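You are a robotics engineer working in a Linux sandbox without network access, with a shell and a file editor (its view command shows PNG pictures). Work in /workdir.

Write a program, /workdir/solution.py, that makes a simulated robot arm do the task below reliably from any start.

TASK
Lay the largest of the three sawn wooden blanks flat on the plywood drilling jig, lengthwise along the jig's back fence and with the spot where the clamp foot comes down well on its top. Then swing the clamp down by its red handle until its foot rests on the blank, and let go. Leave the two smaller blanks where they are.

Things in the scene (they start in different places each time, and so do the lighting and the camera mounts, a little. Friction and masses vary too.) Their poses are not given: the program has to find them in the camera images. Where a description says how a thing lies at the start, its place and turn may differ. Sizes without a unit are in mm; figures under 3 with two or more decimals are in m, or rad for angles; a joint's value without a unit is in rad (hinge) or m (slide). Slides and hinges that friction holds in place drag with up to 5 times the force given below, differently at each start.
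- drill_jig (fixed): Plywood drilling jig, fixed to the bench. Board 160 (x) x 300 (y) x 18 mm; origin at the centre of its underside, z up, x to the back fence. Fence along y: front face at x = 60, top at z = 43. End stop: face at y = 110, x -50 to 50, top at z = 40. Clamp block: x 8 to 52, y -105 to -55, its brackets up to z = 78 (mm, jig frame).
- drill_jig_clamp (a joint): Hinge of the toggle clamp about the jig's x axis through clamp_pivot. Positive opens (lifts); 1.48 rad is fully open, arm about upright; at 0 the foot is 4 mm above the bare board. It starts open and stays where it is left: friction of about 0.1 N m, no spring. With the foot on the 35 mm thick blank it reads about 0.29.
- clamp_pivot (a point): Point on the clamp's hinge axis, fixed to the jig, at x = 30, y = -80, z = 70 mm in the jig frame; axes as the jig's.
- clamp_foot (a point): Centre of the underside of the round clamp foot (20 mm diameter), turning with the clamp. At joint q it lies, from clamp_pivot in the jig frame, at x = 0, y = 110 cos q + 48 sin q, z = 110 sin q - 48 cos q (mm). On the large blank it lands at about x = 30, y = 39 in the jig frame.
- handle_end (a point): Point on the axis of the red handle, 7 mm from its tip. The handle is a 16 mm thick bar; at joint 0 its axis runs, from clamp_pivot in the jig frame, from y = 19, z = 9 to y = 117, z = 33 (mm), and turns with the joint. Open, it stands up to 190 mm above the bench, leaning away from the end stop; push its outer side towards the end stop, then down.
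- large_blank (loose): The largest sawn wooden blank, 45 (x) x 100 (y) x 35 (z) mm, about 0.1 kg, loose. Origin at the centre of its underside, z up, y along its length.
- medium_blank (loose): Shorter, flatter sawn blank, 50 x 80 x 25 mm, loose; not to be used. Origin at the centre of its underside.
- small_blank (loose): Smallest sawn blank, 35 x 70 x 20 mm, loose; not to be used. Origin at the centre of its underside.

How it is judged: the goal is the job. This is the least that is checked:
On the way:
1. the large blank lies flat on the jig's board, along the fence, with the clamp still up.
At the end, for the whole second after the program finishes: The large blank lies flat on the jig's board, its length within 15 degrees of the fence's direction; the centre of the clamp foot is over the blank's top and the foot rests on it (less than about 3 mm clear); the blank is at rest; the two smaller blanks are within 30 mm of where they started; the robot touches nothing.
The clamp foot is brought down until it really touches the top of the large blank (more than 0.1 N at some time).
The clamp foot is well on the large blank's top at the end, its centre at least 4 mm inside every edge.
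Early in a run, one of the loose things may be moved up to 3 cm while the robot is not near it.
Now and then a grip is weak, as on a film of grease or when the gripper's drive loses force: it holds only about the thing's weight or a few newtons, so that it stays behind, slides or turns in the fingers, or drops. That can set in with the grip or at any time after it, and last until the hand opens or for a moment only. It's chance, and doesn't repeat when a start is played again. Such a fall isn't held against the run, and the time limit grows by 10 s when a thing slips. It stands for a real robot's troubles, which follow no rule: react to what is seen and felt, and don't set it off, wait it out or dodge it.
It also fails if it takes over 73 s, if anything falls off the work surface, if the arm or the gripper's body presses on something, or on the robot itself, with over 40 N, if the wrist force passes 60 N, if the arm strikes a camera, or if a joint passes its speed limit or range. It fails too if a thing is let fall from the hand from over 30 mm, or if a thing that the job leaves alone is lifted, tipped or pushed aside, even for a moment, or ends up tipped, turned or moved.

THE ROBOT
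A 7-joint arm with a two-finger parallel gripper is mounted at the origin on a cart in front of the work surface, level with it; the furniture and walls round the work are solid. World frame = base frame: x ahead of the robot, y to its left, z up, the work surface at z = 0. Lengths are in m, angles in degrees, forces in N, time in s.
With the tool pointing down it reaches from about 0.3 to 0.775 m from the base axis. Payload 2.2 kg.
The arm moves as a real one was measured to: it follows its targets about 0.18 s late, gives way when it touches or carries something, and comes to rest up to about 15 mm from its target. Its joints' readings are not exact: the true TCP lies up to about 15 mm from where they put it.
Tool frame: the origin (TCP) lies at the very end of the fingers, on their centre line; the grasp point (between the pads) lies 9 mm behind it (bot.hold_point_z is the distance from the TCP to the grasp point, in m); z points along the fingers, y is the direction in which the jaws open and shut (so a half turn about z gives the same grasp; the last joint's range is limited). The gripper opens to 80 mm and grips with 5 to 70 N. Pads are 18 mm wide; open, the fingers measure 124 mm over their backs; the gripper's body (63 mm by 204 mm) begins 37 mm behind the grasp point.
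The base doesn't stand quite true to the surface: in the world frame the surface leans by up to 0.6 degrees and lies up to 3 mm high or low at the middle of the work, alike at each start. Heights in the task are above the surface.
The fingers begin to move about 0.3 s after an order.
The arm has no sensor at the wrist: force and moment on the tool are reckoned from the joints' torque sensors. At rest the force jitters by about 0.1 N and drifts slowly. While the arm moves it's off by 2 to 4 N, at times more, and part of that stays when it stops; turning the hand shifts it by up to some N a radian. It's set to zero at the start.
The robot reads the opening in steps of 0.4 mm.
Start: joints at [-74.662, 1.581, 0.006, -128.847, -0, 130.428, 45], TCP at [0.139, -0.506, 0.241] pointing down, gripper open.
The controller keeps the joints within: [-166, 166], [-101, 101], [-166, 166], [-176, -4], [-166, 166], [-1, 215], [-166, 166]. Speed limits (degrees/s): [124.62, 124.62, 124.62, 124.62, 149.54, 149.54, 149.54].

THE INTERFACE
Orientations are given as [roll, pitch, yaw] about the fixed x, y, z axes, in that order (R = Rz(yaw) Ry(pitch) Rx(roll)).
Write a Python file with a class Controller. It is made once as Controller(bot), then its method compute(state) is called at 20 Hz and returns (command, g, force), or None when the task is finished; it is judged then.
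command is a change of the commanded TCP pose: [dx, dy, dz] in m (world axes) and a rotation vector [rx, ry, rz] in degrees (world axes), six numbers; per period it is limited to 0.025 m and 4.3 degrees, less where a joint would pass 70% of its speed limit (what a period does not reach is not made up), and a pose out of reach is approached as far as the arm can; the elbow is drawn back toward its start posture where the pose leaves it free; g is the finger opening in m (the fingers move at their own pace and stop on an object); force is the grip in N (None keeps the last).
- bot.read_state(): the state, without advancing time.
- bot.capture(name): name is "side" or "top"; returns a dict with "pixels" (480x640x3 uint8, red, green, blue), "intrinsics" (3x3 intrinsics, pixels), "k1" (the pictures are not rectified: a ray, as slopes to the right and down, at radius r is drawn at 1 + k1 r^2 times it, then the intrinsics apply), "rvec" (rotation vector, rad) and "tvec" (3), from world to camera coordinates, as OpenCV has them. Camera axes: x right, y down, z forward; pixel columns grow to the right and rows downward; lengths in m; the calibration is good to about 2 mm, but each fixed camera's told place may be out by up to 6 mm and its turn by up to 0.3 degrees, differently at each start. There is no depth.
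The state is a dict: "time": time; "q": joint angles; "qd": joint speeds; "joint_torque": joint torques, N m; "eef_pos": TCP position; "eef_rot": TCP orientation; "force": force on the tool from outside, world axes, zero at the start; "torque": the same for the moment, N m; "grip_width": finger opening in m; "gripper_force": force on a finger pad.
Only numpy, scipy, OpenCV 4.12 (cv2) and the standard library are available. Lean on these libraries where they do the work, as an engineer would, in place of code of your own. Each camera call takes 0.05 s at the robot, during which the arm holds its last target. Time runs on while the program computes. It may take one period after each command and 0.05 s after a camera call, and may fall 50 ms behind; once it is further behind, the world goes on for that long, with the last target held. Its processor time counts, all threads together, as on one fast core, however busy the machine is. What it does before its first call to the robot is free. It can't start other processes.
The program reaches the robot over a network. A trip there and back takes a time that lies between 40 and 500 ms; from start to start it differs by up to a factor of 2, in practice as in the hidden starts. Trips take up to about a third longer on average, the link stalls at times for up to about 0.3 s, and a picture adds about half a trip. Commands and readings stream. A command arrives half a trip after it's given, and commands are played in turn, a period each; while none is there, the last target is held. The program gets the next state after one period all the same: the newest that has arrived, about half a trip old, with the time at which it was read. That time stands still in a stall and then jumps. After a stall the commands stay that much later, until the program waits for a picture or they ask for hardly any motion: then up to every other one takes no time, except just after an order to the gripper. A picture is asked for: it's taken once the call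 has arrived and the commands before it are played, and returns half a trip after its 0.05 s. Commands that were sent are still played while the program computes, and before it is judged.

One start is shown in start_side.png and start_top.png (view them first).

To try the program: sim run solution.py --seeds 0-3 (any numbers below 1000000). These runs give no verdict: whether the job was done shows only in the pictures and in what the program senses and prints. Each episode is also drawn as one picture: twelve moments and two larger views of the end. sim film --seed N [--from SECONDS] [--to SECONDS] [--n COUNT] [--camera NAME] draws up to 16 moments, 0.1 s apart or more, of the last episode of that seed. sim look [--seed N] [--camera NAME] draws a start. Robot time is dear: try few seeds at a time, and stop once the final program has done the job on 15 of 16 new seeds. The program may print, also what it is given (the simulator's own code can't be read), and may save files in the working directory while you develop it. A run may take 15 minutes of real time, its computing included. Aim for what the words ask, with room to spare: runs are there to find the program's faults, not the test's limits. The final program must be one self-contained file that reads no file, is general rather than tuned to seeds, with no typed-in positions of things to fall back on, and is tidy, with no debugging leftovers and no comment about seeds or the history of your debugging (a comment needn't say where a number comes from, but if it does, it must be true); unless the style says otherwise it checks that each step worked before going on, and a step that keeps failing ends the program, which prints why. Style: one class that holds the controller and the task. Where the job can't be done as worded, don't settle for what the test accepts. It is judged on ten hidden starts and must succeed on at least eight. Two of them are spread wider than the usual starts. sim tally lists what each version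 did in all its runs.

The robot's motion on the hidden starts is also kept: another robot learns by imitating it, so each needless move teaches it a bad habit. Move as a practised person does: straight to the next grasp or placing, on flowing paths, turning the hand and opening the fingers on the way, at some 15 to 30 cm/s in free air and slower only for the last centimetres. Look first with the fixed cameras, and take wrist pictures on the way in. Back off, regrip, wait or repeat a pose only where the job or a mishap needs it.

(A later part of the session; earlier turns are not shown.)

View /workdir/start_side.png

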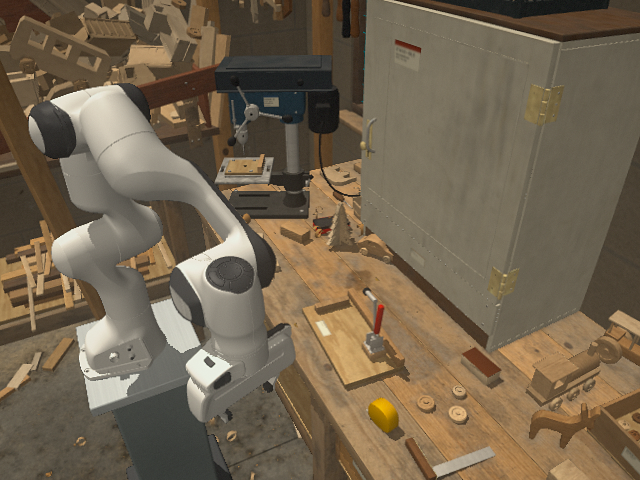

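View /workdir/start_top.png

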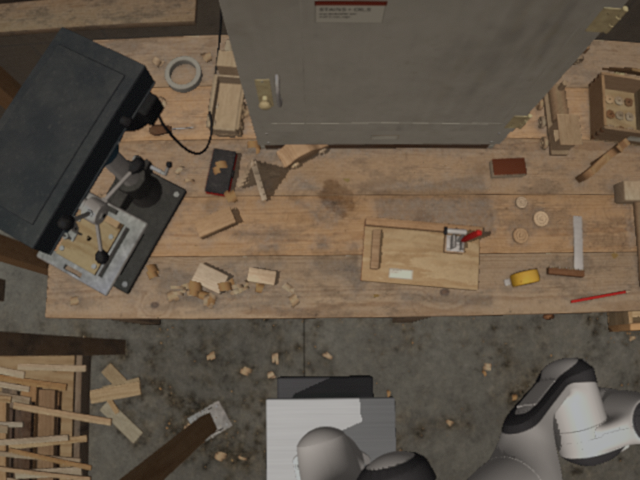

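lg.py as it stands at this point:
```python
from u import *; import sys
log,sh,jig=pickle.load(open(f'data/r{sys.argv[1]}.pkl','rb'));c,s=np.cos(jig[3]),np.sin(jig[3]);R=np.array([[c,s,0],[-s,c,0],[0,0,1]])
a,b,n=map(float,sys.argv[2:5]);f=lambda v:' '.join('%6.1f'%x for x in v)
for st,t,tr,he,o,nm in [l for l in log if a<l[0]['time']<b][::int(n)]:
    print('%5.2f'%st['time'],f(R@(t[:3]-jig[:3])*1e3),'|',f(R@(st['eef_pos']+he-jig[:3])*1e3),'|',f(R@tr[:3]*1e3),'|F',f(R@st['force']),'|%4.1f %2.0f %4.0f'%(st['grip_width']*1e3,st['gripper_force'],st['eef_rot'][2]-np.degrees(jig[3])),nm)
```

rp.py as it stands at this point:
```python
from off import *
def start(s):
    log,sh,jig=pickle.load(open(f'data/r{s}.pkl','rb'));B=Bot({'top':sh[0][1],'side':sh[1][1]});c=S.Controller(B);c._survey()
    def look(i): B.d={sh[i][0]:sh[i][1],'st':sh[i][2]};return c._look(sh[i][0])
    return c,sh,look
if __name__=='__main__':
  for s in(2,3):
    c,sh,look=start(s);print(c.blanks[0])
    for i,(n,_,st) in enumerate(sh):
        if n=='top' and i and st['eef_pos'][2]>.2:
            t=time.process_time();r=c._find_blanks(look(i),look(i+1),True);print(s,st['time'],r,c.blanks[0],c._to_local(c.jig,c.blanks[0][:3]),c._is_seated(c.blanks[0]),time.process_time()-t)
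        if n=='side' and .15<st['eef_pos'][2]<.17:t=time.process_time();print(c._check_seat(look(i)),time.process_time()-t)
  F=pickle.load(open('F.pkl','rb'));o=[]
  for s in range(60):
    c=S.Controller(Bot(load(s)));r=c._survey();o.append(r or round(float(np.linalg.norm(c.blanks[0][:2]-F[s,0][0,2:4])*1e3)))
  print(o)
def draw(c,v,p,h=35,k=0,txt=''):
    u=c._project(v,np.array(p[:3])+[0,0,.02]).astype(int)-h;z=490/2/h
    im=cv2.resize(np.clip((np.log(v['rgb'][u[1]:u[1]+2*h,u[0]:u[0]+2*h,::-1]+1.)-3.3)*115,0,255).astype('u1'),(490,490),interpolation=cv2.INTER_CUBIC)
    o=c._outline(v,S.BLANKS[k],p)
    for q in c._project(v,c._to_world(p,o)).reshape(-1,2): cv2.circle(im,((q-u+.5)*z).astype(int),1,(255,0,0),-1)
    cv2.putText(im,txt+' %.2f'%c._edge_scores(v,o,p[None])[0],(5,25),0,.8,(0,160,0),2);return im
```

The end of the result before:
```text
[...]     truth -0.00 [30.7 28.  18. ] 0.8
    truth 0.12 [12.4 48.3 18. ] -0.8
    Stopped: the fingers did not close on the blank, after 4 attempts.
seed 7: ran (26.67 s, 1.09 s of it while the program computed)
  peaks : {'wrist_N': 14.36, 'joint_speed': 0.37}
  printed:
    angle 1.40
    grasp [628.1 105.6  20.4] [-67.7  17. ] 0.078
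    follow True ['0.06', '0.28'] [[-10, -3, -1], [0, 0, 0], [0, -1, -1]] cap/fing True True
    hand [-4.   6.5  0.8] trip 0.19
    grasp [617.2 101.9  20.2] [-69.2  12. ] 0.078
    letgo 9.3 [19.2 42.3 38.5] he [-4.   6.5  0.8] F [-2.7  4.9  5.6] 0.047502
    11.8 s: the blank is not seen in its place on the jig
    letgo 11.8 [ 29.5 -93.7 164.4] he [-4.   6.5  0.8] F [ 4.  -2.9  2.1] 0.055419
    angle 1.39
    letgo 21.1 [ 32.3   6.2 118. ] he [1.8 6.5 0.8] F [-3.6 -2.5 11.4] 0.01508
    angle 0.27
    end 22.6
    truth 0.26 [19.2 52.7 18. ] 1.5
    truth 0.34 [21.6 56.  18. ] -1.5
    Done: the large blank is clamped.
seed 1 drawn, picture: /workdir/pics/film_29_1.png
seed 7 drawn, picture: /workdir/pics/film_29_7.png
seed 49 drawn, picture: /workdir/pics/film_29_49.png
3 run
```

```bash
cd /workdir; python3 lg.py 49 5.6 7.6 1; python3 lg.py 49 11.3 12.6 2; python3 lg.py 7 8.8 10.5 2; python3 lg.py 1 12 16.4 3; sim film --seed 49 --from 5.2 --to 8 --n 6; sim film --seed 7 --from 8.8 --to 12 --n 6; cp data/r7.pkl data/r3007.pkl
```

```text
 5.62    8.9  600.7   75.6 |  -44.0  599.8  103.1 |   -0.1   -2.5   -0.3 |F    0.7   -0.8   -0.4 |78.0  0  -12 _pick_move
 5.67   11.8  602.2   69.3 |  -34.3  596.9   98.1 |   -0.1   -2.3   -0.2 |F    0.2   -0.7   -1.4 |78.0  0  -10 _pick_move
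 5.72   13.4  603.8   63.4 |  -25.0  594.3   93.3 |   -0.0   -2.1   -0.1 |F    1.0   -0.9   -0.4 |78.0  0   -8 _pick_move
 5.78   14.2  605.4   58.0 |  -15.5  592.0   88.7 |   -0.0   -1.9   -0.0 |F    0.4   -2.0   -0.1 |78.0  0   -6 _pick_move
 5.83   14.5  606.8   53.1 |   -4.3  589.9   83.2 |   -0.0   -1.7    0.0 |F    2.3   -2.6   -0.3 |78.0  0   -5 _pick_move
 5.88   14.6  608.2   48.6 |    2.7  589.7   79.4 |   -0.1   -1.4    0.0 |F    3.2   -1.0   -0.3 |78.0  0   -5 _pick_move
 5.92   14.7  609.4   44.7 |    9.0  590.8   74.7 |   -0.3   -1.2    0.0 |F    3.6   -0.5    0.1 |78.0  0   -5 _pick_move
 5.97   14.8  610.5   41.1 |   13.2  592.8   69.8 |   -0.4   -0.9    0.0 |F    3.2   -0.6    0.0 |78.0  0   -4 _pick_move
 6.03   14.8  611.4   37.9 |   15.6  595.4   64.7 |   -0.6   -0.5    0.0 |F    2.8   -1.0   -0.4 |78.0  0   -4 _pick_move
 6.08   14.9  612.3   35.0 |   16.5  598.3   59.6 |   -0.8   -0.2    0.0 |F    4.1   -1.4   -1.0 |78.0  0   -4 _pick_move
 6.12   14.9  613.1   32.5 |   16.4  601.4   54.7 |   -1.1    0.1    0.1 |F    4.1   -1.8   -0.4 |78.0  0   -4 _pick_move
 6.17   15.0  613.8   30.1 |   15.8  604.0   50.8 |   -1.2    0.4    0.1 |F    4.7   -0.9   -0.4 |78.0  0   -4 _pick_move
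 6.22   15.0  614.5   28.1 |   14.7  607.1   45.9 |   -1.3    0.5    0.1 |F    4.1    0.1   -0.1 |78.0  0   -4 _pick_move
 6.28   15.1  615.0   26.2 |   13.9  609.3   42.1 |   -1.3    0.6    0.1 |F    4.1    0.9   -0.2 |78.0  0   -4 _pick_move
 6.33   15.1  615.5   24.5 |   13.3  611.0   38.7 |   -1.2    0.6    0.1 |F    3.1    0.9   -0.8 |78.0  0   -4 _pick_move
 6.38   15.1  616.0   23.0 |   12.9  612.2   35.7 |   -1.0    0.6    0.2 |F    2.4    1.1   -1.1 |78.0  0   -4 _pick_move
 6.42   15.1  616.4   21.6 |   12.7  613.1   33.0 |   -0.8    0.5    0.2 |F    1.6    1.9   -1.9 |78.0  0   -4 _pick_move
 6.47   15.2  616.8   20.4 |   12.5  613.8   30.7 |   -0.6    0.5    0.2 |F    2.0    1.9   -2.0 |78.0  0   -4 _pick_move
 6.53   15.2  616.8   20.4 |   12.5  614.4   28.6 |   -0.4    0.5    0.2 |F    1.6    2.1   -1.7 |78.0  0   -4 _pick_wait
 6.58   15.2  616.8   20.4 |   12.5  614.9   26.7 |   -0.2    0.5    0.2 |F    1.5    2.1   -1.6 |78.0  0   -4 _pick_wait
 6.62   15.2  616.8   20.4 |   12.6  615.2   25.3 |   -0.0    0.5    0.2 |F    1.9    2.0   -1.5 |78.0  0   -4 _pick_wait
 6.68   15.2  616.8   20.4 |   12.7  615.7   23.3 |    0.2    0.5    0.2 |F    2.1    2.3   -0.6 |78.0  0   -4 _pick_await_grip_wait
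 6.72   15.2  616.8   20.4 |   12.8  616.0   22.3 |    0.4    0.5    0.2 |F    2.5    1.8   -0.9 |78.0  0   -4 _pick_await_grip_wait
 6.78   15.2  616.8   20.4 |   12.8  616.1   21.3 |    0.6    0.6    0.2 |F    2.7    1.7   -1.2 |78.0  0   -4 _pick_await_grip_wait
 6.83   15.2  616.8   20.4 |   12.7  616.2   20.7 |    0.8    0.6    0.3 |F    2.4    1.3   -0.5 |78.0  0   -4 _pick_await_grip_wait
 6.88   15.2  616.8   20.4 |   12.8  616.3   20.4 |    1.0    0.6    0.3 |F    2.3    0.8   -0.8 |78.0  0   -4 _pick_await_grip_wait
 6.93   15.1  616.2   22.3 |   12.9  616.5   20.1 |    1.2    0.6    0.4 |F    2.0    0.1    0.1 |78.0  0   -4 _stand_back_move
 6.97   15.1  615.1   26.0 |   13.1  616.4   20.0 |    1.3    0.6    0.4 |F    2.5    0.6   -0.6 |75.8  0   -4 _stand_back_move
 7.02   15.0  613.4   31.5 |   13.3  616.4   19.8 |    1.4    0.7    0.5 |F    2.5    0.7   -0.5 |72.4  0   -4 _stand_back_move
 7.07   14.8  611.2   38.8 |   13.5  616.4   19.7 |    1.5    0.6    0.5 |F    2.5    0.6   -0.8 |67.9  0   -4 _stand_back_move
 7.13   14.6  608.4   48.0 |   13.6  616.5   19.5 |    1.6    0.6    0.6 |F    2.2    0.4   -1.0 |61.5  0   -4 _stand_back_move
 7.17   14.4  605.0   59.1 |   13.7  616.6   19.9 |    1.6    0.6    0.6 |F    2.2    0.8   -1.1 |57.3  0   -4 _stand_back_move
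 7.23   13.8  600.9   71.2 |   14.3  616.4   21.2 |    1.5    0.6    0.5 |F    2.1    0.6   -1.6 |51.6  0   -4 _stand_back_move
 7.28   11.8  596.2   81.7 |   14.6  615.7   23.4 |    1.4    0.5    0.5 |F    1.8    0.2   -2.8 |49.0 33   -4 _stand_back_move
 7.33    8.5  590.7   90.8 |   14.7  614.7   26.1 |    1.4    0.5    0.5 |F    2.4    1.0   -3.8 |49.0 33   -4 _stand_back_move
 7.37    3.9  584.5   98.7 |   14.6  613.3   30.0 |    1.3    0.5    0.5 |F    2.1    0.9   -2.9 |50.5  0   -4 _stand_back_move
 7.42   -2.1  577.3  105.4 |   14.8  610.7   38.2 |    1.2    0.5    0.4 |F    2.0   -0.1   -2.2 |55.0  0   -4 _stand_back_move
 7.47   -9.9  568.9  111.3 |   15.0  607.6   47.4 |    1.1    0.5    0.4 |F    3.9   -0.8   -2.9 |59.9  0   -4 _stand_back_move
 7.53  -19.2  559.2  117.0 |   15.1  603.8   58.2 |    0.9    0.5    0.4 |F    3.1   -1.0   -0.7 |64.8  0   -4 _stand_back_move
 7.58  -28.5  549.5  122.9 |   14.6  599.6   70.0 |    0.8    0.5    0.4 |F    2.6    0.7   -1.6 |69.7  0   -4 _stand_back_move
11.31   17.3  603.8   45.6 |   13.2  587.8   77.9 |   -0.3    0.3   -0.3 |F    1.0   -1.0   -1.0 |78.0  0   -3 _pick_move
11.42   17.4  605.9   38.5 |   16.7  596.7   65.0 |   -0.5    0.3   -0.4 |F    2.6    0.9   -0.8 |78.0  0   -3 _pick_move
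11.51   17.5  607.7   32.8 |   17.2  601.1   55.0 |   -0.6    0.1   -0.4 |F    2.6   -0.2   -0.1 |78.0  0   -3 _pick_move
11.61   17.6  609.1   28.3 |   16.9  603.4   45.4 |   -0.7    0.1   -0.4 |F    3.1   -0.0   -1.0 |78.0  0   -3 _pick_move
11.71   17.7  610.2   24.6 |   16.6  605.0   37.9 |   -0.6    0.2   -0.4 |F    3.4   -0.0   -0.7 |78.0  0   -3 _pick_move
11.81   17.7  611.1   21.7 |   16.3  606.4   32.1 |   -0.4    0.3   -0.3 |F    3.4   -0.5   -0.0 |78.0  0   -3 _pick_move
11.91   17.7  611.5   20.4 |   16.1  607.8   27.7 |   -0.2    0.5   -0.2 |F    3.0   -0.0    0.4 |78.0  0   -3 _pick_wait
12.01   17.7  611.5   20.4 |   16.0  609.2   24.4 |    0.1    0.7   -0.2 |F    3.8   -0.1   -0.2 |78.0  0   -3 _pick_await_grip_wait
12.11   17.7  611.5   20.4 |   15.9  610.5   21.7 |    0.4    0.8   -0.1 |F    3.9   -0.5   -0.8 |78.0  0   -3 _pick_await_grip_wait
12.21   17.6  609.8   25.9 |   16.0  610.6   21.2 |    0.7    0.9   -0.0 |F    0.9   -2.6    4.7 |78.0  2   -3 _stand_back_move
12.32   17.4  605.9   38.8 |   16.0  610.6   21.2 |    0.9    0.9   -0.0 |F    1.2   -3.8    3.6 |77.7  2   -3 _stand_back_move
12.41   17.1  599.7   58.9 |   16.2  610.3   21.2 |    1.0    0.9    0.0 |F    3.7   -0.7   -0.3 |71.3  0   -3 _stand_back_move
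12.51   14.5  591.0   81.4 |   16.5  610.2   23.5 |    1.1    0.9    0.1 |F    4.3   -1.1   -2.1 |61.5  0   -3 _stand_back_move
 8.84   20.0   41.0   40.8 |   19.2   40.0   59.2 |    0.5    1.1   -0.3 |F    0.4   -1.2   -1.8 |47.5 32  -90 _place_move
 8.94   20.0   41.0   37.8 |   18.1   40.9   50.6 |    0.7    1.2   -0.3 |F    0.4   -1.2   -2.2 |47.5 32  -90 _place_move
 9.04   20.0   41.0   36.4 |   17.7   41.9   43.8 |    0.9    1.2   -0.2 |F    0.4    0.5   -1.4 |47.5 32  -90 _place_press
 9.14   20.0   41.0   33.9 |   17.8   42.6   39.0 |    0.9    1.1   -0.2 |F   -0.4    0.4    0.7 |47.5 32  -90 _place_press
 9.24   20.0   41.0   31.4 |   19.2   42.3   38.5 |    0.9    1.1   -0.2 |F   -1.4    0.7    2.6 |47.5 33  -90 _place_press
 9.33   17.2   42.3   35.5 |   19.2   42.3   38.5 |    0.8    1.1   -0.2 |F   -2.2    1.1    2.6 |47.5 34  -90 _place_let_go_let_go_wait
 9.44   17.2   42.3   35.5 |   19.2   42.3   38.4 |    0.8    1.1   -0.2 |F   -2.8    1.1    4.3 |47.5 34  -90 _place_let_go_let_go_wait
 9.55   17.2   42.3   35.5 |   19.2   42.3   38.4 |    0.8    1.1   -0.2 |F   -1.7    1.1    4.1 |47.5 33  -90 _place_let_go_let_go_wait
 9.65   17.2   42.3   35.5 |   19.1   42.3   38.4 |    0.8    1.1   -0.2 |F   -0.9    0.8    2.8 |47.5 33  -90 _place_let_go_let_go_wait
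 9.74   17.2   42.3   35.5 |   19.1   42.3   38.4 |    0.8    1.1   -0.2 |F   -2.6    0.8    2.8 |47.9  7  -90 _place_let_go_let_go_wait
 9.84   17.4   42.3   37.4 |   16.1   42.6   38.5 |    0.9    1.1   -0.4 |F   -1.5   -1.1    1.3 |53.9  1  -90 _reach_handle_move
 9.95   18.2   42.3   46.9 |   15.3   42.8   38.4 |    1.1    0.9   -0.8 |F   -1.8   -0.7    3.1 |55.4  2  -90 _reach_handle_move
10.03   19.7   42.3   64.1 |   15.3   42.8   38.3 |    1.3    0.7   -1.1 |F   -2.3   -0.9    3.6 |55.4  2  -90 _reach_handle_move
10.13   21.9   42.3   88.9 |   15.3   42.8   38.5 |    1.4    0.5   -1.0 |F   -1.4   -0.8    0.7 |55.4  1  -90 _reach_handle_move
10.24   24.4   42.3  118.0 |   15.2   43.1   40.1 |    1.5    0.4   -0.8 |F    0.6    0.3   -2.0 |55.4  0  -90 _reach_handle_move
10.34   26.7   41.8  143.8 |   16.2   43.6   47.9 |    1.5    0.1   -0.7 |F    0.4   -0.5   -2.8 |55.4  0  -90 _reach_handle_move
10.44   28.3   36.6  161.5 |   18.0   44.3   64.7 |    1.5   -0.0   -0.7 |F   -0.3    0.7   -2.1 |55.4  0  -90 _reach_handle_move
12.11   30.0  -86.3  167.5 |   28.7  -88.9  164.8 |   -1.0   -0.2   -0.9 |F   -2.3    6.2   -0.7 |52.8  0   90 _await_grip_wait
12.26   30.0  -86.3  167.5 |   29.0  -89.1  165.3 |   -1.0    0.6   -0.5 |F   -1.8    6.7   -0.6 |45.2  0   90 _await_grip_wait
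12.40   30.0  -86.3  167.5 |   29.0  -89.2  165.3 |   -0.8    1.6   -0.1 |F   -2.0    6.4   -0.7 |31.3  0   90 _await_grip_wait
12.55   30.0  -86.3  167.5 |   27.8  -89.1  165.2 |   -0.5    2.3    0.4 |F  -12.1    8.8    7.5 |16.6  5   90 _await_grip_wait
12.71   30.0  -84.3  167.5 |   30.0  -89.1  165.2 |   -0.1    2.7    0.7 |F   -3.3    6.5   -0.1 |15.1 25   90 _swing_move
12.86   30.0  -67.6  166.8 |   30.0  -89.1  165.2 |   -0.1    2.4    0.6 |F   -3.5    6.7    0.2 |15.1 25   90 _swing_move
13.01   30.0  -46.2  162.0 |   30.0  -89.0  165.2 |   -0.1    2.1    0.6 |F   -1.4    2.5   -1.1 |15.1 25   90 _swing_move
13.16   30.0  -26.3  152.9 |   30.3  -84.0  165.3 |   -0.1    1.8    0.5 |F   -1.8   -1.7   -1.7 |15.1 25   89 _swing_move
13.31   30.0   -8.6  140.0 |   30.6  -68.6  164.1 |   -0.0    1.5    0.4 |F   -1.4   -0.6   -0.4 |15.1 25   89 _swing_move
13.46   30.0    5.3  124.7 |   31.0  -49.2  159.2 |   -0.0    1.3    0.4 |F   -0.6   -0.2    1.9 |15.1 25   89 _swing_move
13.60   30.0   11.1  116.0 |   31.4  -32.8  151.7 |   -0.0    1.2    0.3 |F   -1.8    0.4    4.5 |15.1 25   89 _swing_move
13.74   30.0   12.9  113.1 |   31.7  -17.7  141.3 |   -0.0    1.2    0.3 |F   -1.0    1.4    3.6 |15.1 25   89 _swing_press
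13.90   30.0   14.7  109.8 |   32.1   -5.7  130.0 |   -0.0    1.2    0.3 |F   -0.8    3.1    2.4 |15.1 25   89 _swing_press
14.05   30.0   16.3  106.5 |   32.2   -0.2  123.3 |   -0.0    1.2    0.3 |F   -0.5    3.1    3.5 |15.1 25   89 _swing_press
14.21   30.0   17.9  103.1 |   32.3    1.7  120.8 |   -0.0    1.1    0.3 |F    0.0    3.4    4.1 |15.1 25   89 _swing_press
14.36   30.0   19.3   99.6 |   32.3    3.0  118.9 |   -0.0    1.1    0.3 |F   -0.8    3.8    4.5 |15.1 25   89 _swing_press
14.50   30.0   20.6   96.1 |   32.4    3.7  117.8 |   -0.0    1.1    0.3 |F   -3.8    4.3    9.5 |15.1 25   89 _swing_press
14.66   30.0   21.7   92.5 |   32.4    3.8  117.6 |   -0.0    1.0    0.3 |F   -4.6    4.9   12.4 |15.1 25   89 _swing_press
14.81   30.9    7.8  114.6 |   32.4    3.8  117.5 |   -0.0    0.9    0.2 |F   -5.8    4.9   15.4 |15.1 25   89 _let_go_let_go_wait
14.94   30.9    7.8  114.6 |   32.4    3.9  117.4 |   -0.0    0.9    0.2 |F   -6.5    5.2   17.4 |15.1 25   89 _let_go_let_go_wait
15.10   30.9    7.8  114.6 |   32.3    3.5  118.1 |   -0.0    0.9    0.2 |F    1.7    5.3   -2.3 |15.1 25   89 _let_go_let_go_wait
15.25   30.9    7.8  114.6 |   31.9    3.7  118.1 |   -0.0    0.9    0.2 |F   -1.2    8.8   -0.8 |17.3  0   90 _let_go_let_go_wait
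15.38   30.9    7.8  116.3 |   30.5    5.7  117.2 |   -0.0    1.0    0.0 |F   -1.1    8.4   -0.9 |29.4  0   90 _move
15.53   30.9    7.8  132.1 |   30.4    6.5  116.9 |    0.1    1.2   -0.6 |F   -1.1    8.3   -0.9 |44.1  0   90 _move
15.71   30.9    7.8  156.5 |   30.2    6.6  116.9 |    0.2    1.3   -0.6 |F   -1.4    8.4   -1.1 |51.6  0   90 _move
15.86   30.9    7.8  169.1 |   29.9    6.8  119.6 |    0.4    1.4   -0.6 |F   -2.3    9.1   -2.5 |52.0  0   90 _move
16.01   30.9    7.8  174.6 |   30.1    6.6  134.9 |    0.6    1.6   -0.5 |F   -3.2    8.4   -1.0 |52.0  0   90 _move
picture: /workdir/pics/part_0_49.png
picture: /workdir/pics/part_1_7.png
```

View /workdir/pics/part_0_49.png

```bash
cd /workdir; OMP_NUM_THREADS=1 python3 -c "
from rp import *
r=[]
for s in (3007,1,3000,3001,3002,3003,3004,3005):
    c,sh,look=start(s);i=[i for i,(n,_,st) in enumerate(sh) if n=='side' and .15<st['eef_pos'][2]<.18 and i>3][0];v=c._wood_only(look(i))
    seat=np.append(c._to_world(c.jig,S.SEAT),c.jig[3:]);n,_=c._search([v],S.BLANKS[0],seat+c._offsets(.004,.002));f,p=c._search([v],S.BLANKS[0],c._resting(seat+c._offsets(.032,.004,.15,.15)))
    print(s,round(n,2),round(f,2),c._to_local(c.jig,p[:3]),p[3:]-c.jig[3:]);r.append(draw(c,v,p,35,txt=str(s)))
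cv2.imwrite('m.png',np.vstack([np.hstack(r[:4]),np.hstack(r[4:])]))"
```

View /workdir/m.png

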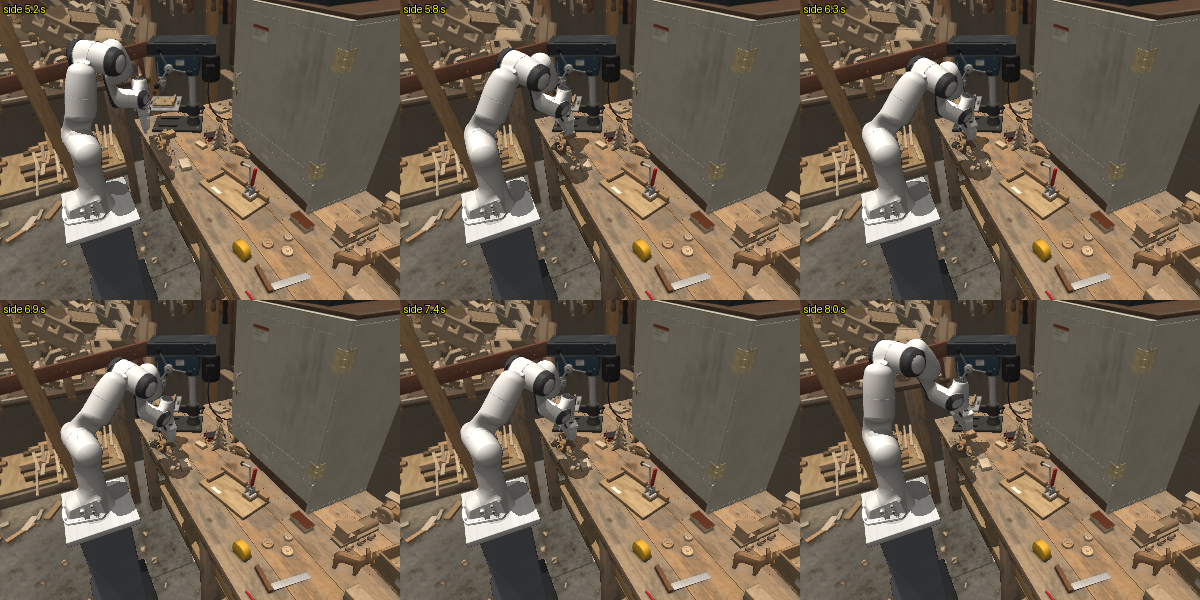

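```text
3007 0.09 0.15 [0.0519 0.0608 0.0423] [0.04   0.0789 0.    ]
1 0.01 0.1 [0.0507 0.054  0.0419] [0.014  0.0677 0.    ]
3000 0.29 0.29 [0.0145 0.0393 0.018 ] [-0.026  0.     0.   ]
3001 0.02 0.13 [0.0105 0.0607 0.029 ] [-0.11   -0.5641  0.    ]
3002 0.24 0.29 [0.024  0.0538 0.018 ] [-0.094  0.     0.   ]
3003 0.05 0.09 [0.0577 0.0613 0.0427] [0.026  0.0947 0.    ]
3004 0.16 0.22 [0.0203 0.0488 0.018 ] [-0.026  0.     0.   ]
3005 0.29 0.29 [0.0203 0.0487 0.018 ] [0. 0. 0.]
```

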